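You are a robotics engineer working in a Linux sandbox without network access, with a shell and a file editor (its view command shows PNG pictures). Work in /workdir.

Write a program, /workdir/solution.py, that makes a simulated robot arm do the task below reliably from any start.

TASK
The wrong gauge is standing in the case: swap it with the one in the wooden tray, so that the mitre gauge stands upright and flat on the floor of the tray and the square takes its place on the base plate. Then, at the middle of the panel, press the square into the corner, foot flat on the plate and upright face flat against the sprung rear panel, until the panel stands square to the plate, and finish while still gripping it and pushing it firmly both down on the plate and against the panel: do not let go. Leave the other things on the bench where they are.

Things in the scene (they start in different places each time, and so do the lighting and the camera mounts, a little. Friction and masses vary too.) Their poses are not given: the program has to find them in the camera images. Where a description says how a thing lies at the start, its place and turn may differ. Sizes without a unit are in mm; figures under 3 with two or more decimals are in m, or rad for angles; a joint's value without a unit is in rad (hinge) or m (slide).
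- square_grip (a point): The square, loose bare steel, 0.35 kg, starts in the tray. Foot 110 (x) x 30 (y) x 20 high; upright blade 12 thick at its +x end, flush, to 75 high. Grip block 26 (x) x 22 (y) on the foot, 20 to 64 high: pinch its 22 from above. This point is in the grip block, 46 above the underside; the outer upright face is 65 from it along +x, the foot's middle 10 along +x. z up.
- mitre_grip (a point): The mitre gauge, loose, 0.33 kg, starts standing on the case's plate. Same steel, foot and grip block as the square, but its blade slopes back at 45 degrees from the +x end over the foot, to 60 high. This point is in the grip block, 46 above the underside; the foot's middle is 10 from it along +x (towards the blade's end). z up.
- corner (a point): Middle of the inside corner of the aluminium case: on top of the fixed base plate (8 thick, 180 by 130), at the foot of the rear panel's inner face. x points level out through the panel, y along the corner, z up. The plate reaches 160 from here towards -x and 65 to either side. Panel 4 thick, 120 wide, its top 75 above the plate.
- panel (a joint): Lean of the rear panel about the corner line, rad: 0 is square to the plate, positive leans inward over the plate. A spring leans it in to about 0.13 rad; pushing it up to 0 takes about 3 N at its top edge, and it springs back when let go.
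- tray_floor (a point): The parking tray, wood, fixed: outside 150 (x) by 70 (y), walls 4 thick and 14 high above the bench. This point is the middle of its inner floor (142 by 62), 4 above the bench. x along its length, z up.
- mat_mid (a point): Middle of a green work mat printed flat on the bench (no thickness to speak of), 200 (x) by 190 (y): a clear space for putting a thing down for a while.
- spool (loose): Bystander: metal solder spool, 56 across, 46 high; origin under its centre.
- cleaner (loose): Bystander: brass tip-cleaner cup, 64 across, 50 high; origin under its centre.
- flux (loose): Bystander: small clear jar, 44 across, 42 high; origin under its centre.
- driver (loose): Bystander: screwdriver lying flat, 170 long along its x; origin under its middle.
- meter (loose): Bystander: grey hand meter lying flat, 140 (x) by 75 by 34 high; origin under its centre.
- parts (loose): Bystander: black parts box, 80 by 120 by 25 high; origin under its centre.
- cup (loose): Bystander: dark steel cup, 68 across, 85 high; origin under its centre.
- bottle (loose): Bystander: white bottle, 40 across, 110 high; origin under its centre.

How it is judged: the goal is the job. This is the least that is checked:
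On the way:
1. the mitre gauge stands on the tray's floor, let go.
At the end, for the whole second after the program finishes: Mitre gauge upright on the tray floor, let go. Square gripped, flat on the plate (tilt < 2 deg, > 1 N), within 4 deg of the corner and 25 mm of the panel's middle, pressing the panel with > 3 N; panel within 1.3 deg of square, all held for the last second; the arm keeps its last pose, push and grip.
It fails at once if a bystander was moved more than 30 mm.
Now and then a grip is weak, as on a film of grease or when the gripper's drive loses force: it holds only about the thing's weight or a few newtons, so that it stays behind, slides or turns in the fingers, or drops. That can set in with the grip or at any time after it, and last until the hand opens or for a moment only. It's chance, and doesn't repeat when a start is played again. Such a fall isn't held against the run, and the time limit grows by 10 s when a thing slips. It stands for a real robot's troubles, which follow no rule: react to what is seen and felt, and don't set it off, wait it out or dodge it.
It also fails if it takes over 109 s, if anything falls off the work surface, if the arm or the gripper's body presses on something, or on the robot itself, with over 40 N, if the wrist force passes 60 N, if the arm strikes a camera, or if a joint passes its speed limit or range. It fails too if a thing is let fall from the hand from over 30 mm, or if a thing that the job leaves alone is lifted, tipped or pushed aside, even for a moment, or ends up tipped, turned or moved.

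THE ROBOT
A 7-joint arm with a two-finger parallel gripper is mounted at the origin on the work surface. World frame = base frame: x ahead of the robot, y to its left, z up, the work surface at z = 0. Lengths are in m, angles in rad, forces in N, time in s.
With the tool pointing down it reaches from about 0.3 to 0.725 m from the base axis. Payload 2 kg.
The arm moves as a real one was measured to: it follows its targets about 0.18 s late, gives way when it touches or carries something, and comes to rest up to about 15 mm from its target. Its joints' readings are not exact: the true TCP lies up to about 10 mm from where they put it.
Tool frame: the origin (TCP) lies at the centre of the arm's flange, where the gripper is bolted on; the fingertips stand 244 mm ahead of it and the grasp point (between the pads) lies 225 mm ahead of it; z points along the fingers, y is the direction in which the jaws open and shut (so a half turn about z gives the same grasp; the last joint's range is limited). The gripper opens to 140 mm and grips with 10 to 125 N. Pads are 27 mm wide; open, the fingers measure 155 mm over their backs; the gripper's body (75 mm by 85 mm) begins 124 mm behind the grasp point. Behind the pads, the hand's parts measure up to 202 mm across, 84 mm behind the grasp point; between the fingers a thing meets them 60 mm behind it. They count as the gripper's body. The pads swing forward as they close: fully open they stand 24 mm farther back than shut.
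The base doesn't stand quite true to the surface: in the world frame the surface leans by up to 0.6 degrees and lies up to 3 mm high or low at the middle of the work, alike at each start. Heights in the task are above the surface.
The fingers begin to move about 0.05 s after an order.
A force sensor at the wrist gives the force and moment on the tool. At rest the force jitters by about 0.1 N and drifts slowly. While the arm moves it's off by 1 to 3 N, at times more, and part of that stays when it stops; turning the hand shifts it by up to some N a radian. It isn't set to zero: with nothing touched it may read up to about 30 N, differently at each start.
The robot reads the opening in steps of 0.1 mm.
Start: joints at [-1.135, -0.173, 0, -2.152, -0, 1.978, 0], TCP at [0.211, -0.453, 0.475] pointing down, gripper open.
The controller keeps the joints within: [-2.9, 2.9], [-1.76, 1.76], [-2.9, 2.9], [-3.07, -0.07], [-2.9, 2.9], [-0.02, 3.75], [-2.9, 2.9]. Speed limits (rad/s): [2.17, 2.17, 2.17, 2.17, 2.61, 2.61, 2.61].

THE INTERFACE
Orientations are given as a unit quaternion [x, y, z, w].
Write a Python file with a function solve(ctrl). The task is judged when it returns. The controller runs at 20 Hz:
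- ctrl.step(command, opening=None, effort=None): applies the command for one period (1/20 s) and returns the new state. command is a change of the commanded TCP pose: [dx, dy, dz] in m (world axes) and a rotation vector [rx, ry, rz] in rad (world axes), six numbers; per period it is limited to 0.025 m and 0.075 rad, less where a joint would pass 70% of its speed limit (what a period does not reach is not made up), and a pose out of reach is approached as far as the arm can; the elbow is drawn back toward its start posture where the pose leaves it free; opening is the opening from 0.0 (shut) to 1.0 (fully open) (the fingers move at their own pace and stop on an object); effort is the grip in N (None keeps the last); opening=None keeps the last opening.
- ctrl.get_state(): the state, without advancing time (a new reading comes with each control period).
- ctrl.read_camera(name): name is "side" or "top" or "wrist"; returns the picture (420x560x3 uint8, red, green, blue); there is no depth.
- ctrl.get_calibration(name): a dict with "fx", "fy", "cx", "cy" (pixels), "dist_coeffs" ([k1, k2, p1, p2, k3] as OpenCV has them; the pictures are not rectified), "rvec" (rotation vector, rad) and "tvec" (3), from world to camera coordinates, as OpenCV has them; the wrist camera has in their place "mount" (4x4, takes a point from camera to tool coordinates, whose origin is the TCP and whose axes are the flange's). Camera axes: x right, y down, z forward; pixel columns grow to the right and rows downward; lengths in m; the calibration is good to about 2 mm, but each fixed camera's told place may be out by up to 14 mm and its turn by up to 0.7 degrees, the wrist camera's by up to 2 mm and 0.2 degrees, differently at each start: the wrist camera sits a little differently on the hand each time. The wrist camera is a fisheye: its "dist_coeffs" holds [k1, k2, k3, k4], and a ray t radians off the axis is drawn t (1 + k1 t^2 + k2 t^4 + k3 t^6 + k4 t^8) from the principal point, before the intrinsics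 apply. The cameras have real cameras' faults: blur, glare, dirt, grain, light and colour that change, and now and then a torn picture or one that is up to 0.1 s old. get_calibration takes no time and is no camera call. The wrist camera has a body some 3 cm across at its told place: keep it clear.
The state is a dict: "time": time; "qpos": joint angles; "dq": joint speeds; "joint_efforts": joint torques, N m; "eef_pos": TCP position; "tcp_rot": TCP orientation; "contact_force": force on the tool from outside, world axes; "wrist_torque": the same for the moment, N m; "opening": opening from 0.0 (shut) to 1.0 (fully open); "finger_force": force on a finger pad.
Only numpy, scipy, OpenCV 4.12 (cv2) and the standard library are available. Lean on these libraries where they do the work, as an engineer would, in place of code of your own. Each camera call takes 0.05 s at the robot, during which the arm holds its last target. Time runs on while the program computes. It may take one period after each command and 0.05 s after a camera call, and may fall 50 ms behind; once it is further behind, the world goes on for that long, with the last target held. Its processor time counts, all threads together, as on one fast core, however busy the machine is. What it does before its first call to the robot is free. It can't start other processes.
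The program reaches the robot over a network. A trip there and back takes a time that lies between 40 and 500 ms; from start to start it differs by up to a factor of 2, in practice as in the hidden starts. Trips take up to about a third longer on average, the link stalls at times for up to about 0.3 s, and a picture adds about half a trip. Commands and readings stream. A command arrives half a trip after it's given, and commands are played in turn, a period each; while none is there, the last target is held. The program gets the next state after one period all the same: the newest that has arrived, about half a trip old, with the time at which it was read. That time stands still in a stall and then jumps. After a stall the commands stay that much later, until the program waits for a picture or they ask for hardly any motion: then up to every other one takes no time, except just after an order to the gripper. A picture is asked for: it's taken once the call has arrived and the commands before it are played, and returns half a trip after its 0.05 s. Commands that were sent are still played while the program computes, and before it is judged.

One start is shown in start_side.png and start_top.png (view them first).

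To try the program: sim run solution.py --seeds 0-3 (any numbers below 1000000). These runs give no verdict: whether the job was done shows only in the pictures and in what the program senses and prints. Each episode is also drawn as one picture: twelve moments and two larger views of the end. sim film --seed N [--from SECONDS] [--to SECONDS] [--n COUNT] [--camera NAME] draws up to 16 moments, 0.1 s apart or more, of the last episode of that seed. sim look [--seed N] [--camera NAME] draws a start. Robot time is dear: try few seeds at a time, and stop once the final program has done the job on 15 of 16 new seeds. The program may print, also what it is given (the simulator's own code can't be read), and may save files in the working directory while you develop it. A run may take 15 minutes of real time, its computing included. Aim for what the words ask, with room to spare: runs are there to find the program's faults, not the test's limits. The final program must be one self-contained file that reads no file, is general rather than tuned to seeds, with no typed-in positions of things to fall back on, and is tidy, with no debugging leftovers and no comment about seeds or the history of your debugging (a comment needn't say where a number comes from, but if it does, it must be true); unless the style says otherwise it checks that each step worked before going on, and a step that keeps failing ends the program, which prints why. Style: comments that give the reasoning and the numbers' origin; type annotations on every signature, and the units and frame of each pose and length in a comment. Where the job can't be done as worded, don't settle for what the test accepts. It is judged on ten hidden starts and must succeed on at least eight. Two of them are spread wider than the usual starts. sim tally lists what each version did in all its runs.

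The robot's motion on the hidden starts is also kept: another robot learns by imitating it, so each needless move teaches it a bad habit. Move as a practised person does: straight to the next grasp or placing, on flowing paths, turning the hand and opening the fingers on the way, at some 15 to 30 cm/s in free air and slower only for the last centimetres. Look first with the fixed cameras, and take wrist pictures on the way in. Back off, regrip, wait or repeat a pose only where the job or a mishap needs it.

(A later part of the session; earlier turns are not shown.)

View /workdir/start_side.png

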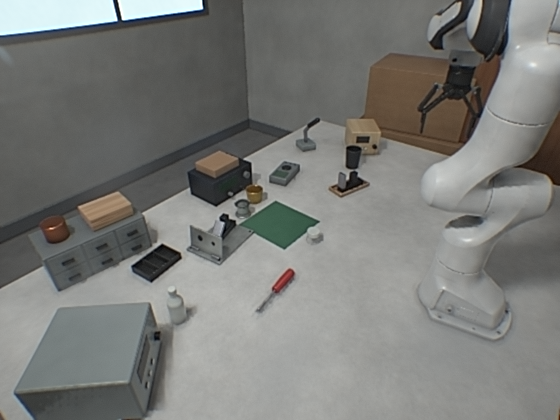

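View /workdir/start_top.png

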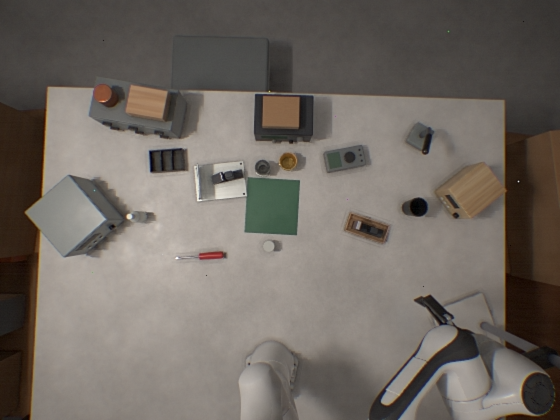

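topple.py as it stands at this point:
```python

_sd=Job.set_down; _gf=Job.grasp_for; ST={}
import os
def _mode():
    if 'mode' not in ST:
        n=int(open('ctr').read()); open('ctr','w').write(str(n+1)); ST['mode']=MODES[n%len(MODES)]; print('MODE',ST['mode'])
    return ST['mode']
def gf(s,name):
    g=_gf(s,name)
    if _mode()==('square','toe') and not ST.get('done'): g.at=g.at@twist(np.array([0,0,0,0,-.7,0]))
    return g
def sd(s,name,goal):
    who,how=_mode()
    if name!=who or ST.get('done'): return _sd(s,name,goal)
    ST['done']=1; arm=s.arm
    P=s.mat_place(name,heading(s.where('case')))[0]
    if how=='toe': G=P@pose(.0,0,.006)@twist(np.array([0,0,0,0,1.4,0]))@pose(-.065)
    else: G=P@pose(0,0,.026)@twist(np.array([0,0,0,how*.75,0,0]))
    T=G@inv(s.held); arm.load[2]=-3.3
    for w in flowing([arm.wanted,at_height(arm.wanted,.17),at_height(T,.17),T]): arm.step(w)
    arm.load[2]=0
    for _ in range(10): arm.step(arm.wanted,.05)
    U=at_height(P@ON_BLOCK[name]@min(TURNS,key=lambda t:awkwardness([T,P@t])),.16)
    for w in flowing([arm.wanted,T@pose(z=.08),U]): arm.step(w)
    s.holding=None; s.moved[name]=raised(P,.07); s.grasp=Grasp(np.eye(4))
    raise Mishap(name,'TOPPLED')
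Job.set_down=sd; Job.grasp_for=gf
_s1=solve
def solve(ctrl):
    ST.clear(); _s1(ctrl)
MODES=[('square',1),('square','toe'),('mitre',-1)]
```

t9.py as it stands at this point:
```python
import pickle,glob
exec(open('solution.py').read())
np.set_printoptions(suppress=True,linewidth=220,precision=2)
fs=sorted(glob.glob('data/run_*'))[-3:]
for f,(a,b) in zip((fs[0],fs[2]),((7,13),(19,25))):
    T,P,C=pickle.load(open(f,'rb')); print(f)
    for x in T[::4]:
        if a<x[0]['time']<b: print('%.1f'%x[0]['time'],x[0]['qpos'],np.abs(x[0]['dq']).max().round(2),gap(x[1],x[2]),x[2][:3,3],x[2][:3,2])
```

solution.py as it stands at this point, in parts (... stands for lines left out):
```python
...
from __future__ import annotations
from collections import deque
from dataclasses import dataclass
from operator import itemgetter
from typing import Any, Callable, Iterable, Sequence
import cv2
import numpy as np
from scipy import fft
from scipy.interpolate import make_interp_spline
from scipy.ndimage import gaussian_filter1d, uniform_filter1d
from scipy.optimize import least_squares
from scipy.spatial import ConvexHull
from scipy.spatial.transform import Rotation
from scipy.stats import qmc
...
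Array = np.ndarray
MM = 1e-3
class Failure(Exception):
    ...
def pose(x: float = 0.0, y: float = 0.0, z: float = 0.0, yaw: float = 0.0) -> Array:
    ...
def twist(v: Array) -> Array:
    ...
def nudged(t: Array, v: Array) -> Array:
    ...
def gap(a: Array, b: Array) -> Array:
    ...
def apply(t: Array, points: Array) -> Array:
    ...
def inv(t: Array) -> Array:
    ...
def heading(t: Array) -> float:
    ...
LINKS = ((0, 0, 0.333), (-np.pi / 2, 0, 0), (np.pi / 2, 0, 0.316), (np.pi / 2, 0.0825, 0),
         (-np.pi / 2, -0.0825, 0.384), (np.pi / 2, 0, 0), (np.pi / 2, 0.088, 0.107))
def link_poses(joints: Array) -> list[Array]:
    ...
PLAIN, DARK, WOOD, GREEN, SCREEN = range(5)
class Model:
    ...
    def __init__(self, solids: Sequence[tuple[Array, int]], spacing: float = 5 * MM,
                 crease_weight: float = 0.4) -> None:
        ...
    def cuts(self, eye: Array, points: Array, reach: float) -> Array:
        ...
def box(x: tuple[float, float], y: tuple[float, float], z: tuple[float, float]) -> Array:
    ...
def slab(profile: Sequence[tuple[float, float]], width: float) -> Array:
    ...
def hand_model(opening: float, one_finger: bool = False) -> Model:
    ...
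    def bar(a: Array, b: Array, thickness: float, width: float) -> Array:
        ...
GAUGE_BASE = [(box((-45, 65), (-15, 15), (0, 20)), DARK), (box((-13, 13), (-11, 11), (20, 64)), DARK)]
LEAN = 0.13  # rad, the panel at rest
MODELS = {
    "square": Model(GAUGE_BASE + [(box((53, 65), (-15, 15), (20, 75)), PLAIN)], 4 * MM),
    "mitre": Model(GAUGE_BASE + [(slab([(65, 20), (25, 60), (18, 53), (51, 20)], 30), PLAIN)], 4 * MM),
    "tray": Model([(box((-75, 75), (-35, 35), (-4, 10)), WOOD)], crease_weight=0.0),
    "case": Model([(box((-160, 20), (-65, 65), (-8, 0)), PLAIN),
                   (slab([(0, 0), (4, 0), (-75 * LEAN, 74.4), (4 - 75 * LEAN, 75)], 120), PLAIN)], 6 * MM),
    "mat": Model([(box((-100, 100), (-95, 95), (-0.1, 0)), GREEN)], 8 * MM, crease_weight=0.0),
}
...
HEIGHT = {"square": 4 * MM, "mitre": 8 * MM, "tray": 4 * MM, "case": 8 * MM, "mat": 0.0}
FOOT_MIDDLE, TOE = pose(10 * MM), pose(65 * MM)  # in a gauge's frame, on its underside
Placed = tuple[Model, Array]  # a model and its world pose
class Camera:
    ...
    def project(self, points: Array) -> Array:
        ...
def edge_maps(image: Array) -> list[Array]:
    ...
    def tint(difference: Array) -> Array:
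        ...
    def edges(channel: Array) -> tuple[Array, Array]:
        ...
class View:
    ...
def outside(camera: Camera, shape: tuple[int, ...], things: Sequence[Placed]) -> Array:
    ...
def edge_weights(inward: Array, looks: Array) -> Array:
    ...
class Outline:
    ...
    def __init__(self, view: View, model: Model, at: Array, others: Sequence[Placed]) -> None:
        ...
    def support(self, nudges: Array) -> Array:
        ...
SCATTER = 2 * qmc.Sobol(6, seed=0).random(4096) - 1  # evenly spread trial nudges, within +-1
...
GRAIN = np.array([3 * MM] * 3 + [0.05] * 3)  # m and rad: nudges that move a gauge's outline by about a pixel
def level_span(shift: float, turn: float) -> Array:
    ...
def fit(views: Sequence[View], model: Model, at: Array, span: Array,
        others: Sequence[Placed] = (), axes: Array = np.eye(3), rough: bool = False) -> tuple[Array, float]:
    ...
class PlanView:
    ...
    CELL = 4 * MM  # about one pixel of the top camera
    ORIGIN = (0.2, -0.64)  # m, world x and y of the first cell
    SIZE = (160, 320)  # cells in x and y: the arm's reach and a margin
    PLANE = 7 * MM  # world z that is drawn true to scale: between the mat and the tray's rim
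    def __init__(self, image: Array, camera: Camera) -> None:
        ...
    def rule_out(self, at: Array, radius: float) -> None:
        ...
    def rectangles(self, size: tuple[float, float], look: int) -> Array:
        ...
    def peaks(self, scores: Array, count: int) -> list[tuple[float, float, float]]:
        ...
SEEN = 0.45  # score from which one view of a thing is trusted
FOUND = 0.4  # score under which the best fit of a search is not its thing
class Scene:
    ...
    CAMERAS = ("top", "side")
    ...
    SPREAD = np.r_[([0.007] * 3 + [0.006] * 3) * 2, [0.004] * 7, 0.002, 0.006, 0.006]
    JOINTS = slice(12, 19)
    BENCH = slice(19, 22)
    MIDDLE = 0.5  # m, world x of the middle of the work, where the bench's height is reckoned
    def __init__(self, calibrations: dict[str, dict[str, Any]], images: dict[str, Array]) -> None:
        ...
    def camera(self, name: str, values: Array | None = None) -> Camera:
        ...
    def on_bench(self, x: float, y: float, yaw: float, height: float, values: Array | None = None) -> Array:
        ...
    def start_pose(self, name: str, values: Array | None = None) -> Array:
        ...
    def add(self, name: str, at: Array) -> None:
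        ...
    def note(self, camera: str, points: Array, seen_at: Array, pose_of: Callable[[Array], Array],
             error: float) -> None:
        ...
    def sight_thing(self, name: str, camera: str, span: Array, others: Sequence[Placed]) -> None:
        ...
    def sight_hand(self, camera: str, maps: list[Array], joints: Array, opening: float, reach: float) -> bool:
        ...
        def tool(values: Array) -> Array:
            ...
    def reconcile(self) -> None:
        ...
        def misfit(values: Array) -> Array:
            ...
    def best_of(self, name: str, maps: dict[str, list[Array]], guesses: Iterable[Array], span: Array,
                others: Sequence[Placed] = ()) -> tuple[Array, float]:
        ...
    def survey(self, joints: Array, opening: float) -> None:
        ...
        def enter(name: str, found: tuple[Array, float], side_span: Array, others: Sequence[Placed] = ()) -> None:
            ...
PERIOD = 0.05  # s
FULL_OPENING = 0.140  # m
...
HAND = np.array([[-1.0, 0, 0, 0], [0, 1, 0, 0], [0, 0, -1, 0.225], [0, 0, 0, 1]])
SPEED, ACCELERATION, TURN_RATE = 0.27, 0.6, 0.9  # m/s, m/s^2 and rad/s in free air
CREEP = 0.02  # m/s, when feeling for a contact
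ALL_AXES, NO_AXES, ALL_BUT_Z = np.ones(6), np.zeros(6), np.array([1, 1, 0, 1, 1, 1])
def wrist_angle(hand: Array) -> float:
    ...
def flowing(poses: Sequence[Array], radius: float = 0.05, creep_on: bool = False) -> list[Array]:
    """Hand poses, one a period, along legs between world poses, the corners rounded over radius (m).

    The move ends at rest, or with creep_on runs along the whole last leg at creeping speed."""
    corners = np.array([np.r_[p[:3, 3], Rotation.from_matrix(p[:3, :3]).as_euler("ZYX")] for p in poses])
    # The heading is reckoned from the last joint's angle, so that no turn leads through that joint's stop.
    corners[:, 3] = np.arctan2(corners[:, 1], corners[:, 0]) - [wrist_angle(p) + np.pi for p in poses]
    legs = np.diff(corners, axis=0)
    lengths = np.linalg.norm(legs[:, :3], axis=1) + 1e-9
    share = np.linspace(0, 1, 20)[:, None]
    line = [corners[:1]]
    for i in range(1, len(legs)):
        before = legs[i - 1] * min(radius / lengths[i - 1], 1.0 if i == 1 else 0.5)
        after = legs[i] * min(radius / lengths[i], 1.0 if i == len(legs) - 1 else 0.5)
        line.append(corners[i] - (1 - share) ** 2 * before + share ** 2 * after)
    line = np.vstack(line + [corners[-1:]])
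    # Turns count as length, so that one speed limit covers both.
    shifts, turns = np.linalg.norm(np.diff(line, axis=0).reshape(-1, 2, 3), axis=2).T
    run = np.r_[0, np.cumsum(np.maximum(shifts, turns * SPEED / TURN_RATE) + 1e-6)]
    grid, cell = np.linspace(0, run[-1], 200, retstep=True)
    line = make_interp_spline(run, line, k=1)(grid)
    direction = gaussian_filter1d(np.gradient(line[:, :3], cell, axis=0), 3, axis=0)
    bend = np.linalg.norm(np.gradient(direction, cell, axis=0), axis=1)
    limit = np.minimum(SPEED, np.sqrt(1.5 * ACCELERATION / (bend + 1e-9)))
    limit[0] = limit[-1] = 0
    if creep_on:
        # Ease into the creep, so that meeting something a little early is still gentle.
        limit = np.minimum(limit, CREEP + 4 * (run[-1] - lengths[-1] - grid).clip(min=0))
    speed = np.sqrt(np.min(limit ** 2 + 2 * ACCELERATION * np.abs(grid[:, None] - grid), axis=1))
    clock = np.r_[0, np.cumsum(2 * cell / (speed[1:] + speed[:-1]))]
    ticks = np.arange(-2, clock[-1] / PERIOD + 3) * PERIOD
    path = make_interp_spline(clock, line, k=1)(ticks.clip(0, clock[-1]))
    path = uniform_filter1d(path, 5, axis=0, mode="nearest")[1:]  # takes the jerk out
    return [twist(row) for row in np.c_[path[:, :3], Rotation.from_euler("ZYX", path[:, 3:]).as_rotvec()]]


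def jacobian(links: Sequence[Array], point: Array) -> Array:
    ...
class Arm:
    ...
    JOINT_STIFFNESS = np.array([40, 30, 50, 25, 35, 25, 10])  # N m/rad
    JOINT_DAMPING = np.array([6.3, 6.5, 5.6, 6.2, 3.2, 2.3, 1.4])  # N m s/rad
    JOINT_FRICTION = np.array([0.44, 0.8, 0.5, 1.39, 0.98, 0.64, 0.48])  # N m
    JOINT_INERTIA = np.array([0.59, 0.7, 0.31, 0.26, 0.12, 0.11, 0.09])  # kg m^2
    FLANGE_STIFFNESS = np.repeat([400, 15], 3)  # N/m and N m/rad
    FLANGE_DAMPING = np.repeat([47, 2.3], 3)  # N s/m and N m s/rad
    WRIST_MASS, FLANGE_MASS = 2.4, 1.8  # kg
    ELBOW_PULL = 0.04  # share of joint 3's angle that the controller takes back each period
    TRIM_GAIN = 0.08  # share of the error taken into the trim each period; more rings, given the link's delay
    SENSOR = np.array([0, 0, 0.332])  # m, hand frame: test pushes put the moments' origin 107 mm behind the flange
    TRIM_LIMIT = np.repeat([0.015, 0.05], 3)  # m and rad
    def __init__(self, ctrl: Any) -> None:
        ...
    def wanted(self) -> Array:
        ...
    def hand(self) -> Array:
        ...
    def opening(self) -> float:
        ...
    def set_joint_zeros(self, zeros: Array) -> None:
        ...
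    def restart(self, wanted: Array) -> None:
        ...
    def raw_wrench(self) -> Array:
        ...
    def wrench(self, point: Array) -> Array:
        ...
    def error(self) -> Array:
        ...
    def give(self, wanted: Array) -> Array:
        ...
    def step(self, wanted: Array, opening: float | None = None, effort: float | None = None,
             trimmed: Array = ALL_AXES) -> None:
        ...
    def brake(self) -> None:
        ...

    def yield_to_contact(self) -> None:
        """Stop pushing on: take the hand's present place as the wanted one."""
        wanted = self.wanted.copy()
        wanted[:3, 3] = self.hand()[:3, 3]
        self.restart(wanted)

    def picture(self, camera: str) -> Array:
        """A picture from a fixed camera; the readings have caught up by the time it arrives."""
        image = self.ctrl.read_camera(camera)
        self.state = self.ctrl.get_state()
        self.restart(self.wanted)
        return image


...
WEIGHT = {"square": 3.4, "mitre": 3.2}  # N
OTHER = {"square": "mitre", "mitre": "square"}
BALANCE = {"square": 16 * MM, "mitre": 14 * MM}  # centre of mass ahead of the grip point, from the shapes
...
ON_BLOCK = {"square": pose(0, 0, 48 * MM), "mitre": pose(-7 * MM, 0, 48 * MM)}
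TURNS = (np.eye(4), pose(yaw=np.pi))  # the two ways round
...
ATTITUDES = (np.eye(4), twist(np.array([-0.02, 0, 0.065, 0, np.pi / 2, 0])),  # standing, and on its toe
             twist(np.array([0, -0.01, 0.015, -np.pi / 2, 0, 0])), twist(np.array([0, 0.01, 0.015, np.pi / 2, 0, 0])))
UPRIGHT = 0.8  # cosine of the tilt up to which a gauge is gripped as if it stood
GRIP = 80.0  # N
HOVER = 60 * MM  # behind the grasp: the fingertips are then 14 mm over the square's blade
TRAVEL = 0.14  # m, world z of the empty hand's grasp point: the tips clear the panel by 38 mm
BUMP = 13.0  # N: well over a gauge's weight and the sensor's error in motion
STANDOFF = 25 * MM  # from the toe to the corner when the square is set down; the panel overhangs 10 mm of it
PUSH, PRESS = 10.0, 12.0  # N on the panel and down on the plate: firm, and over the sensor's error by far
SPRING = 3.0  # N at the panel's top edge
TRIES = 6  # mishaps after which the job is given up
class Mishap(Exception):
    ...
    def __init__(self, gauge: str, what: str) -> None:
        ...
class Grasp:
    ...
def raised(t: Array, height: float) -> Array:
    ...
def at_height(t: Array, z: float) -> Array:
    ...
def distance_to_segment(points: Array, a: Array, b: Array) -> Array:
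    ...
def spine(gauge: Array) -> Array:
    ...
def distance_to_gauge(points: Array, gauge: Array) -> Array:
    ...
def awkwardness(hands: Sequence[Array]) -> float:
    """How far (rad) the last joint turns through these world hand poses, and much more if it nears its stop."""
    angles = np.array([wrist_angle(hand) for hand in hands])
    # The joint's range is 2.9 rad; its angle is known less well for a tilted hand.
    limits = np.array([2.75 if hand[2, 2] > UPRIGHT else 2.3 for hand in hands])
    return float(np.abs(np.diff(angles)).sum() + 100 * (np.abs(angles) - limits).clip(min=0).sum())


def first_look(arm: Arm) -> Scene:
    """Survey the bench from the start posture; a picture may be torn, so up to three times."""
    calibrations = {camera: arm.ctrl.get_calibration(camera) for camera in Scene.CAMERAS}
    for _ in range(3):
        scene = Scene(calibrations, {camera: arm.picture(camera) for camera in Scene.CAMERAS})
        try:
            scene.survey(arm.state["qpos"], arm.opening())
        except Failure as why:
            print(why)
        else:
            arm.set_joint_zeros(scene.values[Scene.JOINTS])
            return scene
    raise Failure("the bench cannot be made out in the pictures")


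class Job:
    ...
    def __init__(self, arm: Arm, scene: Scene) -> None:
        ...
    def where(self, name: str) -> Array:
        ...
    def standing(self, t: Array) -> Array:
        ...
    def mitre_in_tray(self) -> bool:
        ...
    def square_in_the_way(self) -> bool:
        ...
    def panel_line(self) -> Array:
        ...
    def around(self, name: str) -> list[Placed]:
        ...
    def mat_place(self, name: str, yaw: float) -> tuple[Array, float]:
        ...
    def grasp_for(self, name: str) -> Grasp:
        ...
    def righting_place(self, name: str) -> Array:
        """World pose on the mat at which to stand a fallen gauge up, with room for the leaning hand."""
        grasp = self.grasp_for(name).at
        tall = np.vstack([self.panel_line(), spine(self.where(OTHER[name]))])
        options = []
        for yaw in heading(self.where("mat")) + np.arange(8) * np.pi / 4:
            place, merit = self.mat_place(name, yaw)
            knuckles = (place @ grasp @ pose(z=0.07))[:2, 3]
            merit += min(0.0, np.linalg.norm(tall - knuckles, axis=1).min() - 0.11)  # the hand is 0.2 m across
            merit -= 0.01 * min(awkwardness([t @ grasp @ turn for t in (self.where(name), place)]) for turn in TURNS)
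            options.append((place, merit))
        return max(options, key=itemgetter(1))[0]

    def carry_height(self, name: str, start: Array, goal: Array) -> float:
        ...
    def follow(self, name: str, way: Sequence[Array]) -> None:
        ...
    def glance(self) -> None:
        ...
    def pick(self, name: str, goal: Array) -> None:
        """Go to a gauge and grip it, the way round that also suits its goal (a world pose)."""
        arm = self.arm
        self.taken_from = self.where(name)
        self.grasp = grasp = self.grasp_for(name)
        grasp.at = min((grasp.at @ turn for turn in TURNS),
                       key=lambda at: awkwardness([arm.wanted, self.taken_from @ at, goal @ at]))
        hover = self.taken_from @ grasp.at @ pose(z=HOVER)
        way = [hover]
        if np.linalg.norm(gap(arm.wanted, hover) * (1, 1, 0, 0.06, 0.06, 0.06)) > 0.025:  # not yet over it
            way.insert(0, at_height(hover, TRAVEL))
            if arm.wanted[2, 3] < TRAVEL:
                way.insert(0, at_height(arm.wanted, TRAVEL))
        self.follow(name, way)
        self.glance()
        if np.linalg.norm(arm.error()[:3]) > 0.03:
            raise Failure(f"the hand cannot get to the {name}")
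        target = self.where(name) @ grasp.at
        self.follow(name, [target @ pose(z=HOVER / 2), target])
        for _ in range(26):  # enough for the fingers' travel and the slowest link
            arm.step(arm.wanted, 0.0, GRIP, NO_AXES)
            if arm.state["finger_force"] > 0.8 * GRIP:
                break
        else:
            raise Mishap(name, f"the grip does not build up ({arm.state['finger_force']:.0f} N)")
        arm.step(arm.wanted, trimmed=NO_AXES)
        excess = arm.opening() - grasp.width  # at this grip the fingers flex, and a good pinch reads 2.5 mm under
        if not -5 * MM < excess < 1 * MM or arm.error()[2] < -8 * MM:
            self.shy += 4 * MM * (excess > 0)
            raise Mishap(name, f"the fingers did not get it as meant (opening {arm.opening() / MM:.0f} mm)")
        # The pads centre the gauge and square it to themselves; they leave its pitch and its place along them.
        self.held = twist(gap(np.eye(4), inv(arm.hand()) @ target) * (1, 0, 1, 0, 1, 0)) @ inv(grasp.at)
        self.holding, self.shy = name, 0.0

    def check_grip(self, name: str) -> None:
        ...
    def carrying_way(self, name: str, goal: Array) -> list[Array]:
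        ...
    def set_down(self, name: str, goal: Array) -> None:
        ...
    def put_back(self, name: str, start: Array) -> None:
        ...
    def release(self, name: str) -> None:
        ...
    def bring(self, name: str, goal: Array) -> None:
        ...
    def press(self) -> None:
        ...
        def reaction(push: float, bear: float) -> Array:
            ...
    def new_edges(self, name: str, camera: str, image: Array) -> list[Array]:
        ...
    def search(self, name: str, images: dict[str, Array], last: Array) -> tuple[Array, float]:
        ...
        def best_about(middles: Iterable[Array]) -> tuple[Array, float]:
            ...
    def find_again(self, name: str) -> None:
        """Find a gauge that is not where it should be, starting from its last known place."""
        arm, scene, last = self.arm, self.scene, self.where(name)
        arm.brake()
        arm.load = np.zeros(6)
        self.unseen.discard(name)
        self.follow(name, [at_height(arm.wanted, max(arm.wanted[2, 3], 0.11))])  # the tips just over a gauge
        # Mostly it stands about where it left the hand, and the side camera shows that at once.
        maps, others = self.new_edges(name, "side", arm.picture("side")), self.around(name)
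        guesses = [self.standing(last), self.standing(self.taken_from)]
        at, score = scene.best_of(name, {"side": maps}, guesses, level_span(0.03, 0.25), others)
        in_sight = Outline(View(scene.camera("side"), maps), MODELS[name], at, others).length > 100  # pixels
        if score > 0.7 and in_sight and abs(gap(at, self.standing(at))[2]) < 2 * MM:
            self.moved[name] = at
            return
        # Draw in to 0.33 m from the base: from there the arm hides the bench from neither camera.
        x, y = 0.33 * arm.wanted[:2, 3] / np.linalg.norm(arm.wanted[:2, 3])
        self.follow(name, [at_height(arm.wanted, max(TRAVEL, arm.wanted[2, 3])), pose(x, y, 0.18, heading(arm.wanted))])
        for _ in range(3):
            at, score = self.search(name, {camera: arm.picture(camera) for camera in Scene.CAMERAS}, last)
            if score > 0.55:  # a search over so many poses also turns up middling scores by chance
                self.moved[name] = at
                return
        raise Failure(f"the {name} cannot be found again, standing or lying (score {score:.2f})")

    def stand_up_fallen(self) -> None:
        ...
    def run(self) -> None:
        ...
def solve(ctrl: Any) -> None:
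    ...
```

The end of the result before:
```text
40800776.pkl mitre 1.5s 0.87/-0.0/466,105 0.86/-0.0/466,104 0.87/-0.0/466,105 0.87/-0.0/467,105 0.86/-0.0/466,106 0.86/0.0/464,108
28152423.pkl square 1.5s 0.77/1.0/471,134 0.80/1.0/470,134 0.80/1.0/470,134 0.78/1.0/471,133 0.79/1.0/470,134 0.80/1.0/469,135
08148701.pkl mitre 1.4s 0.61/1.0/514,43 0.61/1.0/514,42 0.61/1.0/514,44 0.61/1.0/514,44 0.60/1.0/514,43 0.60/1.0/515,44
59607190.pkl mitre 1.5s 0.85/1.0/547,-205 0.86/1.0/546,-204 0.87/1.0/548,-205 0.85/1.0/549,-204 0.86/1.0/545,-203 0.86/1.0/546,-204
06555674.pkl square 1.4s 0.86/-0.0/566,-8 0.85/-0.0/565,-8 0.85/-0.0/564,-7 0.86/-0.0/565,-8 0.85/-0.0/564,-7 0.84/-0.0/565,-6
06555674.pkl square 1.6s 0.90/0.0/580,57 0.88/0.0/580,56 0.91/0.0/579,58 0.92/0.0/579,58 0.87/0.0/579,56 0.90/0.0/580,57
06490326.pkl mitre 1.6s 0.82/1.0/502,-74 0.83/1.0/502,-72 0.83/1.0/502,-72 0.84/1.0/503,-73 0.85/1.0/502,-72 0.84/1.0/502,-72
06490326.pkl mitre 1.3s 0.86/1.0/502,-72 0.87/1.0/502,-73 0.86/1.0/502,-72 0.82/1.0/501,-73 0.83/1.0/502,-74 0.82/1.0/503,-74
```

```bash
cd /workdir && python build.py && python - <<'EOF'
s=open('solution.py').read()
def sub(a,b):
    global s
    assert s.count(a)==1,(s.count(a),a); s=s.replace(a,b)
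sub('''    # Turns count as length, so that one speed limit covers both.
    shifts, turns = np.linalg.norm(np.diff(line, axis=0).reshape(-1, 2, 3), axis=2).T
    run = np.r_[0, np.cumsum(np.maximum(shifts, turns * SPEED / TURN_RATE) + 1e-6)]
''','''    # Turns count as length, so that one speed limit covers all. A tilt swings the whole wrist, 0.4 m up the hand.
    steps = np.diff(line, axis=0)
    shifts = np.linalg.norm(steps[:, :3], axis=1) + 0.4 * np.linalg.norm(steps[:, 4:], axis=1)
    run = np.r_[0, np.cumsum(np.maximum(shifts, np.abs(steps[:, 3]) * SPEED / TURN_RATE) + 1e-6)]
''')
sub('''    def picture(self, camera: str)''','''    def strayed(self) -> bool:
        """Whether the resting hand is far from where it is wanted; if so, start afresh from where it is.

        That happens when the controller has cut commands short, at the end of the arm's reach."""
        if np.linalg.norm(self.error() * np.repeat([1, 0.3], 3)) < 0.03:
            return False
        self.sent, self.posture, self.trim = self.hand(), self.state["qpos"] + self.joint_zeros, np.zeros(6)
        self.restart(self.sent)
        return True

    def picture(self, camera: str)''')
sub('''        if np.linalg.norm(arm.error()[:3]) > 0.03:
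            raise Failure(f"the hand cannot get to the {name}")
''','''        if arm.strayed():
            raise Mishap(name, "the hand did not get to it")
''')
sub('''        self.follow(name, [at_height(arm.wanted, max(arm.wanted[2, 3], 0.11))])  # the tips just over a gauge
''','''        # Straight up, out of any contact, until the tips are just over a gauge.
        for wanted in flowing([arm.wanted, at_height(arm.wanted, max(arm.wanted[2, 3], 0.11))]):
            arm.step(wanted, self.grasp.opening)
''')
sub('''def first_look(''','''def overreach(hand: Array) -> float:
    """How far (m) the flange is outside the ring that it can reach with a leaning hand at this world pose."""
    radius = np.linalg.norm((hand @ inv(HAND))[:2, 3])
    return float(max(0.36 - radius, radius - 0.72, 0.0))


def first_look(''')
sub('''        tall = np.vstack(''','''        if overreach(self.where(name) @ grasp) > 0.02:
            raise Failure(f"the {name} has fallen over where the leaning hand cannot reach it")
        tall = np.vstack(''')
sub('''            merit -= 0.01 * min(awk''','''            merit -= 2 * overreach(place @ grasp @ pose(z=HOVER / 2))
            merit -= 0.01 * min(awk''')
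open('solution.py','w').write(s)
EOF
mv build.py job.py p1.py p2.py p3.py p4.py old/
python - <<'EOF'
s=open('/workdir/topple.py').read()
s=s.replace("P=s.mat_place(name,heading(s.where('case')))[0]","P=s.mat_place(name,heading(s.where('case')))[0]\n    if how!='toe': P=min((P@FOOT_MIDDLE@pose(yaw=y)@inv(FOOT_MIDDLE) for y in (0,.4,-.4)),key=lambda p:overreach(p@twist(np.array([0,0,0,how*.9,0,0]))@inv(s.held)))")
s=s.replace("how*.75","how*.9").replace("pose(0,0,.026)","pose(0,0,.03)")
s=s.replace("MODES=[('square',1),('square','toe'),('mitre',-1)]","MODES=[('square',1),('mitre',-1)]")
open('/workdir/topple.py','w').write(s)
EOF
echo 0 > ctr; cat solution.py wrap.py topple.py > ex6.py; for s in 18 23; do sim run ex6.py --seeds $s; done
```

```text
seed 18: ran (48.35 s, 3.88 s of it while the program computed)
  peaks (forces smoothed over 0.04 s; joint_speed as a share of its limit): {'wrist_N': 15.44, 'joint_speed': 0.63}
  printed:
    MODE ('square', 1)
      6.9 picked square 19.4 [ 0.2  0.   0.8  0.  -3.9  0. ] q7 -1.18
    at 13.6 s, square: TOPPLED
      quick 0.91
    at 16.1 s, mitre: the hand did not get to it
      quick 0.61
      search 0.82 [-0.0, -0.0, 1.0] [ 547.4 -205.1    9.9]
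    at 23.2 s, mitre: the hand did not get to it
      quick 0.63
      search 0.86 [-0.01, -0.0, 1.0] [ 547.7 -206.    10.2]
      31.6 picked mitre 19.5 [-2.8  0.   3.   0.  14.8  0. ] q7 -1.79
      35.9 down mitre [-0.5 -2.2 -0.3 -2.  -5.1  3.8] F [-2.1 -1.4  8.2] q7 -1.13
      40.1 picked square 19.3 [ 1.2  0.   0.9  0.  -0.8  0. ] q7 -1.33
      43.4 down square [ 1.   1.3  2.7  5.6 -3.9 -0.3] F [-1.1 -0.5  4.9] q7 -1.75
    done: the square presses the panel with 10 N and the plate with 15 N
      46.8 pressed [  2.2  -2.4   3.    0.7 -20.2  -7.3]
seed 18 drawn, picture: /workdir/pics/film_110_18.png
1 run
seed 23: ran (54.57 s, 2.85 s of it while the program computed)
  peaks (forces smoothed over 0.04 s; joint_speed as a share of its limit): {'wrist_N': 19.15, 'joint_speed': 0.67}
  printed:
    MODE ('mitre', -1)
      5.0 picked square 19.7 [-0.5  0.   0.8  0.  -0.9  0. ] q7 1.22
    at 6.3 s, square: the grip went weak
      quick 0.76
      10.1 picked square 19.7 [-0.5  0.   0.5  0.  -0.1  0. ] q7 1.17
      13.6 down square [ 0.3 -1.5  0.4 -1.2 -2.5  0. ] F [-2.2 -0.5  6.9] q7 1.83
      18.3 picked mitre 19.6 [ 0.4  0.   0.7  0.  -0.4  0. ] q7 2.31
    at 25.1 s, mitre: TOPPLED
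      quick 0.67
      search 0.63 [-0.0, -0.0, 1.0] [499.4  15.    0.2]
      32.8 picked mitre 19.6 [ 1.9  0.   1.9  0.  -4.2  0. ] q7 2.30
    at 34.1 s, mitre: the grip went weak
      quick 0.71
      37.7 picked mitre 19.6 [ 0.4  0.   1.9  0.  11.   0. ] q7 2.28
      41.4 down mitre [ 1.4  1.1  0.7  2.7 -3.7  4.3] F [-1.6  1.8  8.1] q7 1.06
      46.4 picked square 19.7 [-1.1  0.   0.5  0.  -1.5  0. ] q7 1.82
      49.8 down square [ 1.2 -2.9 -0.2 -5.5 -4.  -4.5] F [-2.6 -2.1  6.7] q7 2.37
    done: the square presses the panel with 10 N and the plate with 18 N
      52.9 pressed [ -1.8  -0.7   0.1   4.3 -12.3   1.7]
seed 23 drawn, picture: /workdir/pics/film_111_23.png
1 run
```

```bash
cd /workdir && cat > t9.py <<'EOF'
import pickle,glob
exec(open('solution.py').read())
np.set_printoptions(suppress=True,linewidth=220,precision=1)
fs=sorted(glob.glob('data/run_*'))[-3:]
for f,a,b,k in ((fs[0],6.4,8.4,2),(fs[2],4.7,7,2),(fs[2],32.5,34.5,2)):
    T,P,C=pickle.load(open(f,'rb')); print(f)
    for x in T[::k]:
        if a<x[0]['time']<b: print('%.2f'%x[0]['time'],x[-1],'%.1f %.1f'%(x[0]['opening']*140,x[0]['finger_force']),x[1][:3,3]*1e3,x[2][2,3].round(3),x[0]['contact_force'])
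T,P,C=pickle.load(open(fs[1],'rb'))
for x in T[::6]:
    if 11<x[0]['time']<32 or x[0]['time']>42: print('%.1f'%x[0]['time'],x[-1],x[0]['qpos'].round(2).tolist(),gap(x[1],x[2])*1e3,x[4]*1e3,x[2][:3,3]*1e3)
print(C['values'][12:19]*1e3)
EOF
python t9.py
```

```text
data/run_1799224847806490326.pkl
6.67 pick 20.4 56.4 [462.6 153.8  51.2] 0.053 [13.8 -2.3  1.7]
6.78 put_back 21.2 26.7 [462.6 153.7  51.1] 0.053 [12.7 -2.6  2.6]
6.85 put_back 21.3 26.3 [462.6 153.7  51.1] 0.054 [12.2 -2.7  4.6]
6.97 put_back 21.3 26.3 [462.6 153.7  51. ] 0.055 [12.1 -2.7  4.6]
7.07 put_back 21.3 26.3 [462.5 153.7  51. ] 0.056 [12.3 -2.7  4.4]
7.15 put_back 21.3 26.0 [462.6 153.7  51.1] 0.055 [12.9 -2.5  1.5]
7.28 put_back 21.3 26.0 [462.6 153.7  51.1] 0.054 [12.5 -2.5  1.4]
7.34 put_back 21.3 25.9 [462.4 153.6  51.1] 0.053 [12.8 -2.1  0.2]
7.47 release 21.2 25.4 [461.8 153.3  51.8] 0.053 [13.2 -2.1  0.5]
7.54 release 21.2 25.2 [461.8 153.3  52.1] 0.053 [12.6 -2.3  0.8]
7.66 release 21.3 25.7 [462.  153.3  52. ] 0.053 [11.  -2.6  5. ]
7.77 release 21.3 25.8 [462.  153.3  51.9] 0.053 [10.7 -2.5  5.1]
7.85 release 22.1 2.5 [462.  153.3  51.9] 0.053 [11.8 -2.5  2.2]
7.97 release 51.9 0.0 [461.9 153.4  51.8] 0.053 [12.8 -2.4  2.5]
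8.07 find_again 62.0 0.0 [461.9 153.2  51.7] 0.053 [12.4 -2.4  2.4]
8.16 find_again 62.0 0.0 [461.9 153.   51.6] 0.055 [12.7 -2.2  2.5]
8.28 find_again 62.0 0.0 [461.9 152.9  51.5] 0.061 [12.5 -2.4  2.6]
8.37 find_again 62.0 0.0 [461.9 152.8  51.5] 0.073 [12.8 -2.4  2.3]
data/run_1799225175692985185.pkl
4.76 pick 62.0 0.0 [ 443.3 -329.5   52.5] 0.054 [-15.7   8.7  -1.8]
4.88 pick 37.6 0.0 [ 443.5 -329.5   52.5] 0.054 [-15.3   8.8  -1.3]
4.99 pick 19.7 79.5 [ 445.6 -330.3   53.6] 0.054 [-14.1   9.1  -3.4]
5.05 set_down 19.7 79.5 [ 445.6 -330.3   53.6] 0.055 [-14.8   9.1  -2. ]
5.17 set_down 19.7 79.8 [ 445.6 -330.3   53.5] 0.057 [-13.5   8.6  -0.6]
5.28 put_back 21.3 23.9 [ 445.5 -330.3   53.4] 0.059 [-14.2   8.9  -2.8]
5.38 put_back 21.4 22.4 [ 445.6 -330.3   53.4] 0.059 [-14.1   8.7  -3.4]
5.46 put_back 21.4 22.2 [ 445.6 -330.4   53.9] 0.059 [-14.2   8.7  -4.5]
5.58 put_back 21.3 19.5 [ 445.4 -330.9   58.8] 0.057 [-15.2   9.4  -2.4]
5.67 put_back 21.3 18.7 [ 445.5 -331.4   60.4] 0.055 [-16.2   9.9  -2.7]
5.78 put_back 21.3 19.0 [ 445.4 -331.5   60.4] 0.054 [-16.2  10.2  -0.4]
5.88 put_back 21.2 22.0 [ 445.4 -331.5   60.3] 0.054 [-15.9  10.4   0.1]
5.98 release 21.2 22.0 [ 445.4 -331.6   60.3] 0.054 [-16.   10.5  -0.1]
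6.09 release 21.2 22.0 [ 445.4 -331.6   60.2] 0.054 [-16.2  10.2   0.2]
6.15 release 21.2 22.0 [ 445.3 -331.6   60.2] 0.054 [-16.   10.    0.2]
6.28 release 43.6 0.0 [ 444.9 -331.9   59.9] 0.054 [-15.5   9.3  -1.2]
6.39 find_again 61.9 0.0 [ 444.  -332.3   58.9] 0.054 [-15.    8.6  -1.6]
6.49 find_again 62.0 0.0 [ 443.4 -332.3   58.1] 0.056 [-15.4   8.9  -1.6]
6.58 find_again 62.0 0.0 [ 443.3 -332.3   57.7] 0.063 [-15.1   8.7  -1.7]
6.67 find_again 62.0 0.0 [ 443.3 -332.2   57.6] 0.074 [-15.1   8.7  -1.7]
6.79 find_again 62.0 0.0 [ 443.3 -331.8   57.6] 0.089 [-15.2   8.6  -1.8]
6.86 find_again 62.0 0.0 [ 443.1 -331.2   58. ] 0.101 [-15.5   9.2  -2.9]
6.97 find_again 62.0 0.0 [ 443.  -330.7   63.4] 0.108 [-15.3   8.9  -3.2]
data/run_1799225175692985185.pkl
32.58 pick 57.9 0.0 [492.7   9.9  45.7] 0.048 [-15.4   8.   -1. ]
32.68 pick 33.4 0.0 [492.7   8.7  45.7] 0.048 [-15.9   8.3  -1.9]
32.77 pick 19.6 78.5 [493.5   8.4  46.6] 0.048 [-15.9   8.2  -2.9]
32.88 set_down 19.6 78.7 [493.3   8.5  46.2] 0.048 [-16.1   8.5  -3.4]
32.98 set_down 20.7 43.1 [493.2   8.5  46.2] 0.05 [-15.3   8.3  -3.3]
33.08 put_back 21.7 9.3 [493.2   8.5  46.2] 0.053 [-15.9   8.5  -2. ]
33.18 put_back 21.7 8.7 [493.2   8.5  46.2] 0.053 [-15.6   8.3  -2.6]
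33.28 put_back 21.7 8.3 [493.3   8.3  47.8] 0.052 [-16.6   8.4  -3.4]
33.38 put_back 21.7 7.5 [493.6   8.3  51.9] 0.051 [-16.4   9.1  -1.1]
33.48 put_back 21.7 7.3 [494.2   8.8  53.3] 0.049 [-16.4   8.8  -1.8]
33.59 put_back 21.7 7.4 [494.3   8.8  53.3] 0.048 [-17.1   9.2  -1.2]
33.69 put_back 21.7 8.5 [494.3   8.8  53.3] 0.048 [-17.1   9.3  -1.2]
33.78 release 21.7 8.5 [494.3   8.8  53.3] 0.048 [-17.2   9.2  -1.3]
33.88 release 21.7 8.6 [494.4   8.7  53.3] 0.048 [-17.1   9.3  -1.8]
33.98 release 21.7 8.6 [494.5   8.6  53.3] 0.048 [-16.    9.3  -2.4]
34.08 release 42.0 0.0 [494.5   7.7  53.1] 0.048 [-15.5   8.4  -1.5]
34.17 find_again 61.7 0.0 [494.2   6.3  52.5] 0.048 [-15.8   8.4  -1.9]
34.25 find_again 62.0 0.0 [493.9   5.7  52.1] 0.05 [-15.6   8.2  -1.5]
34.38 find_again 62.0 0.0 [493.7   5.5  51.7] 0.056 [-15.3   8.4  -1.5]
34.47 find_again 62.0 0.0 [493.7   5.6  51.7] 0.068 [-15.4   8.4  -1.8]
11.0 pick [-0.08, 1.32, 0.06, -0.39, 0.07, 0.96, -1.37] [-11.3 -18.7   6.1  30.8 117.6 -10. ] [ -6.1 -15.    5.4  20.9  50.   -2. ] [541.9 -13.4  60.5]
11.3 pick [-0.09, 1.32, 0.05, -0.41, 0.09, 0.96, -1.38] [  4.  -15.4  16.6  26.5  99.2   2.9] [-10.1 -15.    8.6  34.4  50.   -3.9] [552.2 -15.8  68.9]
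11.6 pick [-0.09, 1.27, 0.02, -0.48, 0.12, 0.96, -1.39] [ 35.8 -19.8  33.    5.4  39.6   7.2] [-10.8 -15.    9.6  38.1  50.   -2.5] [579.8 -22.   98.2]
11.9 pick [-0.11, 1.22, 0.07, -0.47, 0.08, 0.94, -1.39] [ 23.8 -14.5  19.6 -33.9 -58.8   5.2] [ -9.3 -15.    9.3  38.2  50.   -1.8] [578.  -21.7 118. ]
12.2 pick [-0.1, 1.26, 0.07, -0.27, 0.07, 0.9, -1.39] [ -14.3   -8.4    1.2  -56.3 -102.8    0.5] [ -8.8 -15.    9.4  36.6  50.   -1.4] [564.6 -18.7 129.5]
12.5 pick [-0.09, 1.29, 0.07, -0.15, 0.06, 0.9, -1.39] [ -53.5   -5.3   -5.3  -68.3 -151.6   -7.3] [-10.2 -15.    8.6  34.6  50.   -1.4] [548.2 -15.  138.3]
12.8 pick [-0.07, 1.27, 0.05, -0.1, 0.05, 0.96, -1.39] [-101.3   -2.8  -14.1  -69.1 -184.2  -13.8] [-14.1 -15.    7.1  33.2  50.   -2.1] [531.5 -11.3 146.8]
13.1 pick [-0.05, 1.24, 0.04, -0.08, 0.03, 1.03, -1.38] [-147.9   -1.2  -29.   -65.1 -219.1  -14.9] [-15.  -15.    4.8  32.1  50.   -3. ] [515.3  -7.7 155.1]
13.4 pick [-0.03, 1.21, 0.02, -0.08, 0.02, 1.08, -1.37] [-179.5   -1.6  -42.6  -54.8 -216.3  -12.8] [-15.  -15.    1.3  30.9  48.2  -4. ] [506.6  -5.7 159.6]
13.7 find_again [-0.02, 1.2, 0.02, -0.08, 0.01, 1.15, -1.37] [-206.5   -5.8  -53.5  -36.1 -139.3  -13.1] [-15.  -15.  -11.2  26.   30.2  -6.7] [505.8  -5.5 160. ]
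14.4 pick [-0.02, 1.21, 0.01, -0.09, 0.01, 1.17, -1.37] [-207.5   -6.4  -42.2  -34.4 -148.2  -12.3] [-15.  -15.  -15.   10.4 -33.7 -12.7] [505.9  -6.3 159.9]
14.7 pick [-0.02, 1.21, 0.01, -0.09, 0.01, 1.19, -1.37] [-208.9  -33.3  -45.5  -33.1 -128.3   -1.8] [-15.  -15.  -15.   -3.1 -50.  -17.4] [511.3 -33.3 157.3]
15.0 pick [-0.05, 1.21, 0.01, -0.12, 0.0, 1.27, -1.39] [-217.9  -73.6  -46.6  -17.5  -71.9   37.4] [-15.  -15.  -15.   -5.8 -50.  -17. ] [ 525.5 -104.3  150.4]
15.3 pick [-0.13, 1.12, -0.01, -0.33, 0.0, 1.41, -1.49] [-216.9  -82.9  -42.9   -5.7  -52.2   50.5] [-15.  -15.  -15.   -6.2 -50.  -16. ] [ 540.6 -180.   141.3]
15.6 pick [-0.21, 1.1, -0.02, -0.39, 0.0, 1.44, -1.61] [-198.4  -43.8  -54.7   -2.7  -62.7   38.3] [-15.  -15.  -15.   -6.3 -50.  -14.5] [ 546.9 -211.6  121.3]
16.3 find_again [-0.24, 1.23, -0.02, -0.2, -0.01, 1.38, -1.65] [-0.6  0.7 -1.2  3.4  5.1 -0.1] [-0.   0.1 -0.1  0.3  0.4 -0. ] [ 738.2 -188.2  152.6]
16.9 find_again [-0.24, 1.24, -0.02, -0.19, -0.01, 1.37, -1.65] [-1.3  2.  -2.4  8.4  7.2  0.2] [-0.4  0.6 -1.5  3.   4.3 -0. ] [ 737.4 -188.   152.7]
17.2 find_again [-0.24, 1.25, -0.02, -0.16, -0.01, 1.37, -1.65] [-27.3   8.4  -0.6  10.7   9.7  -0.1] [-0.7  1.3 -2.5  6.6  7.7  0. ] [ 712.4 -181.6  154.3]
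17.5 find_again [-0.24, 1.27, -0.02, -0.12, -0.01, 1.37, -1.65] [-97.4  26.    0.   16.8  17.3  -0.4] [-1.2  1.6 -2.7  7.9 10.1 -0. ] [ 646.5 -164.8  158.6]
17.9 find_again [-0.24, 1.26, -0.02, -0.09, -0.01, 1.3, -1.65] [-154.3   40.5   -9.9   10.2  -26.8    1.3] [-2.3  1.9 -3.1  8.3 10.8 -0. ] [ 573.2 -146.1  163.4]
18.1 find_again [-0.24, 1.23, -0.02, -0.09, -0.01, 1.2, -1.65] [-202.6   53.   -26.1   -1.8  -92.5    3.7] [-4.5  2.5 -3.9  8.4  9.3  0.1] [ 499.8 -127.4  168.2]
18.4 find_again [-0.24, 1.19, -0.02, -0.08, -0.01, 1.12, -1.65] [-252.7   65.9  -42.7  -12.6 -152.     5.7] [-8.3  3.5 -5.3  8.   5.9  0.2] [ 426.5 -108.7  173. ]
18.7 find_again [-0.24, 1.16, -0.02, -0.08, -0.01, 1.04, -1.65] [-300.    77.2  -61.4  -24.3 -205.5    6.2] [-13.8   4.9  -7.2   7.4   0.7   0.4] [356.6 -90.9 177.6]
19.0 find_again [-0.24, 1.12, -0.02, -0.08, -0.01, 0.96, -1.65] [-309.5   79.4  -85.6  -37.8 -252.9    7.4] [-15.    7.8 -11.3   5.6 -10.3   0.8] [322.2 -82.2 179.8]
21.3 pick [-0.24, 1.1, -0.01, -0.08, -0.01, 0.91, -1.65] [-297.9   73.1  -99.   -49.4 -276.6    3.1] [-15.   15.  -15.   -7.1 -50.    2.1] [320.5 -81.9 179.9]
21.6 pick [-0.24, 1.09, -0.01, -0.09, -0.01, 0.94, -1.65] [-282.6   61.1 -101.1  -44.9 -256.8    4.3] [-15.   15.  -15.  -26.2 -50.    3.3] [344.  -95.4 175.7]
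21.9 pick [-0.24, 1.02, -0.01, -0.29, -0.01, 1.08, -1.65] [-246.    34.1  -97.6  -35.3 -229.6    9.6] [-15.   15.  -15.  -30.2 -50.    3.6] [ 406.  -131.   164.8]
22.2 pick [-0.24, 1.02, -0.05, -0.33, -0.01, 1.14, -1.68] [-182.9   14.4  -92.   -13.3 -229.9   10.8] [-15.   15.  -15.  -31.  -50.    3.9] [ 474.9 -170.5  152.6]
22.5 pick [-0.26, 1.05, -0.06, -0.36, -0.01, 1.22, -1.71] [-138.1    8.   -81.3    2.9 -204.6   11.4] [-15.   15.  -15.  -31.  -50.    4.1] [ 533.5 -204.2  136. ]
22.8 pick [-0.28, 1.06, -0.07, -0.43, -0.01, 1.36, -1.74] [-147.8   23.4  -64.5   18.4 -160.6    5.5] [-15.   15.  -15.  -30.1 -50.    4.5] [ 546.2 -211.5  118.5]
23.4 find_again [-0.28, 0.94, -0.07, -0.7, -0.01, 1.54, -1.74] [ 5.7 -2.3 -6.1 -3.8 -7.2  0.6] [ 1.2 -0.5 -1.3 -0.8 -1.4  0.1] [ 708.9 -243.5  157. ]
24.0 find_again [-0.28, 0.94, -0.07, -0.71, -0.01, 1.54, -1.74] [  2.9  -1.1  -2.9  -4.7 -11.6   0.9] [ 4.3 -1.6 -3.3 -3.  -6.1  0.5] [ 705.  -242.2  157.2]
24.3 find_again [-0.27, 0.87, -0.07, -0.83, -0.01, 1.59, -1.74] [-26.6   8.4   0.   -6.2 -28.3   0.7] [ 5.5 -2.1 -3.9 -4.7 -9.9  0.8] [ 667.3 -229.2  159.4]
24.6 find_again [-0.26, 0.64, -0.07, -1.11, -0.01, 1.77, -1.74] [-100.3   28.5  -48.6   28.5   79.5   -6.8] [ 5.3 -2.2 -5.1 -4.7 -8.5  0.5] [ 600.9 -206.4  163.2]
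24.9 find_again [-0.26, 0.36, -0.07, -1.4, -0.01, 1.92, -1.74] [-149.8   44.8 -122.    62.8  201.    -6.1] [ 4.1 -2.  -8.8 -3.2 -1.6  0.2] [ 532.6 -183.   167.2]
25.2 find_again [-0.26, 0.15, -0.07, -1.73, -0.01, 2.03, -1.74] [-152.8   48.7 -101.8   49.5  167.3   -0.3] [  2.3  -1.6 -12.9  -1.5   5.9   0. ] [ 464.4 -159.5  171.2]
25.5 find_again [-0.26, -0.06, -0.07, -2.15, -0.01, 2.1, -1.74] [-101.4   31.5  -24.9   -1.1   23.     2.1] [  1.5  -1.5 -15.   -1.    9.8   0. ] [ 396.2 -136.1  175.1]
25.8 find_again [-0.26, -0.3, -0.07, -2.48, -0.01, 2.13, -1.74] [-58.   14.5  12.7 -30.3 -47.3   0.5] [  1.5  -1.6 -14.8  -2.1   9.4   0.1] [ 335.3 -115.2  178.7]
26.1 find_again [-0.27, -0.56, -0.07, -2.68, -0.01, 2.1, -1.74] [-18.4   0.5   6.  -35.4 -30.7   3.1] [  1.4  -2.  -14.4  -4.7   7.5   0.3] [ 312.8 -107.4  180. ]
28.4 pick [-0.29, -0.63, -0.05, -2.74, -0.01, 2.09, -1.74] [  4.4  -7.    8.7 -29.  -29.5   2.6] [  1.5  -4.  -11.1 -16.1  -3.5   1.2] [ 316.2 -109.   179.3]
28.7 pick [-0.29, -0.61, -0.05, -2.73, -0.01, 2.11, -1.74] [ 35.1 -20.5  -0.6 -22.8 -13.2   4.1] [  1.4  -5.4  -8.6 -23.9 -10.7   2.1] [ 356.2 -127.   172.5]
29.0 pick [-0.3, -0.45, -0.05, -2.61, -0.02, 2.17, -1.76] [ 59.4 -28.4 -13.5  -8.3   1.2   2.9] [  1.3  -5.5  -8.5 -24.7 -11.    2.2] [ 426.8 -158.6  160.4]
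29.3 pick [-0.31, -0.2, -0.05, -2.41, -0.02, 2.22, -1.77] [ 62.8 -29.7 -15.1   1.9   2.4   0.1] [  1.3  -5.5  -8.6 -24.7 -10.9   2.2] [ 498.7 -190.9  147.8]
29.6 pick [-0.32, 0.03, -0.05, -2.18, -0.02, 2.22, -1.78] [ 39.6 -17.  -22.2  11.5  -1.1  -2.9] [  1.3  -5.5  -8.8 -24.4 -10.8   2.1] [ 543.3 -210.9  126.8]
29.9 pick [-0.32, 0.19, -0.05, -2.03, -0.01, 2.25, -1.79] [ 1.6  0.8 -3.2 14.  -3.4 -4.6] [  1.2  -5.3  -9.1 -22.6 -11.2   1.5] [ 546.6 -212.4  118.2]
30.6 pick [-0.32, 0.21, -0.05, -2.03, -0.01, 2.26, -1.79] [ 0.5  1.7 -7.9 13.8 -5.9 -4.1] [  1.3  -4.7  -7.2 -17.3 -13.5  -0.3] [ 546.4 -212.6  104.6]
30.9 pick [-0.32, 0.22, -0.05, -2.05, -0.01, 2.29, -1.79] [  1.8   2.3 -36.2  14.7  -4.5  -2.5] [  1.4  -4.3  -7.2 -14.4 -14.4  -1. ] [ 546.7 -212.6   65. ]
31.2 pick [-0.33, 0.28, -0.04, -2.07, -0.01, 2.37, -1.79] [ 3.9  2.  -3.7 11.8 -8.6 -0.3] [  1.8  -4.   -7.2 -12.7 -15.3  -1.2] [ 546.7 -212.7   58.2]
31.5 pick [-0.33, 0.3, -0.04, -2.08, -0.01, 2.39, -1.79] [ 3.1  2.5  4.1 13.1 -6.5 -0.4] [  1.8  -4.   -7.2 -12.7 -15.3  -1.2] [ 546.7 -212.7   58.2]
31.8 set_down [-0.33, 0.3, -0.04, -2.08, -0.01, 2.39, -1.79] [ 1.   2.6  5.5 14.2 -1.9 -0.9] [  2.   -3.3  -6.4  -9.3 -15.8  -1.4] [ 546.6 -212.9   60.5]
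31.9 set_down [-0.33, 0.3, -0.04, -2.08, -0.01, 2.39, -1.79] [ 0.2 -1.2 41.2 13.9 -1.8 -0.7] [  2.3  -2.6  -5.5  -5.5 -16.3  -1.6] [ 545.7 -216.8   96.2]
42.2 set_down [-0.19, 0.25, -0.18, -1.96, 0.05, 2.21, -1.74] [ -0.7  -1.5 -39.8  -4.7  -0.2   1.7] [  2.8  -0.3  -5.7  -5.3 -14.3  -0. ] [ 564.8 -211.6   82.5]
42.4 set_down [-0.2, 0.31, -0.16, -1.99, 0.06, 2.3, -1.75] [  1.6  -2.8 -11.1  -5.2  -7.2  -2.5] [  3.   -0.5  -5.7  -6.1 -15.2  -0.2] [ 564.8 -211.6   68.3]
42.8 set_down [-0.21, 0.33, -0.15, -2.0, 0.06, 2.34, -1.75] [ 0.5 -2.3 -4.9 -1.2 -1.4 -3.1] [  3.3  -1.5  -5.7  -6.9 -16.5  -1.4] [ 564.8 -211.6   62. ]
43.1 set_down [-0.22, 0.33, -0.14, -2.0, 0.06, 2.35, -1.75] [-0.8 -1.7 -5.8 -2.3  2.5 -2. ] [  3.1  -2.3  -5.7  -7.6 -16.   -2.5] [ 564.8 -211.6   56. ]
43.4 set_down [-0.24, 0.34, -0.13, -2.0, 0.06, 2.36, -1.75] [ -0.8  -1.1 -10.   -5.6   3.9   0.3] [  2.7  -2.8  -5.7  -9.3 -14.5  -2.8] [ 564.8 -211.6   50. ]
43.7 press [-0.25, 0.34, -0.12, -2.0, 0.06, 2.36, -1.75] [ 0.2  3.5  0.1 -7.6  5.  -0.3] [  2.7  -2.8  -5.7 -12.6 -12.4  -2.7] [ 565.8 -207.2   59.9]
44.0 press [-0.25, 0.34, -0.11, -2.0, 0.04, 2.36, -1.74] [ 2.3 14.7 -0.9  2.8  2.  -5.7] [  2.7  -2.8  -5.7 -13.2 -11.4  -3.7] [ 568.6 -195.    59.9]
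44.3 press [-0.25, 0.33, -0.09, -2.0, 0.03, 2.36, -1.71] [ 1.8 16.5 -1.3  7.8  0.7 -4.6] [  2.7  -2.8  -5.7 -10.8 -11.1  -5.7] [ 570.4 -187.1   59.8]
44.5 press [-0.25, 0.33, -0.07, -2.0, 0.03, 2.36, -1.69] [-2.3  2.9 -0.7  1.4  1.7 -3.5] [  2.7  -2.8  -5.7  -9.1 -10.4  -7.5] [ 570.4 -186.9   59.8]
44.8 press [-0.25, 0.33, -0.06, -2.0, 0.03, 2.36, -1.69] [-3.4 -1.2 -0.7 -0.9  1.9 -7.1] [  2.7  -2.8  -5.7  -9.2  -9.5 -10.1] [ 570.4 -186.9   59.8]
45.1 press [-0.26, 0.33, -0.06, -2.0, 0.03, 2.36, -1.69] [-3.5 -1.5 -0.7 -1.7  2.1 -7.1] [  2.7  -2.8  -5.7  -9.7  -8.7 -13.1] [ 570.4 -186.9   59.8]
45.5 press [-0.26, 0.33, -0.06, -2.0, 0.03, 2.35, -1.68] [-3.1 -1.6 -0.5 -3.3  1.2 -3.1] [  2.7  -2.8  -5.7  -9.7  -8.7 -13.1] [ 570.4 -186.9   59.8]
45.8 press [-0.26, 0.34, -0.06, -2.0, 0.03, 2.35, -1.68] [-2.4 -1.1  0.5 -4.8 -0.2  0. ] [  2.7  -2.8  -5.7  -9.7  -8.7 -13.1] [ 570.4 -186.9   59.8]
46.0 press [-0.27, 0.34, -0.05, -2.0, 0.03, 2.35, -1.68] [-2.4 -1.5  0.1  2.7 -1.9  0.7] [  2.7  -2.8  -5.7  -9.7  -8.7 -13.1] [ 570.3 -187.3   59.3]
46.4 press [-0.29, 0.34, -0.03, -2.0, 0.03, 2.35, -1.68] [-2.3 -1.7 -0.1  5.  -2.6  4.6] [  2.7  -2.8  -5.7  -9.7  -8.7 -13.1] [ 570.2 -187.7   58.7]
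46.6 press [-0.3, 0.34, -0.03, -2.0, 0.03, 2.35, -1.68] [-2.2 -1.8 -0.2  2.9 -1.7  7.3] [  2.7  -2.8  -5.7  -9.7  -8.7 -13.1] [ 570.2 -187.9   58.5]
[ 3.7  5.7 -0.2 -7.3  1.8 -0.9  0. ]
```

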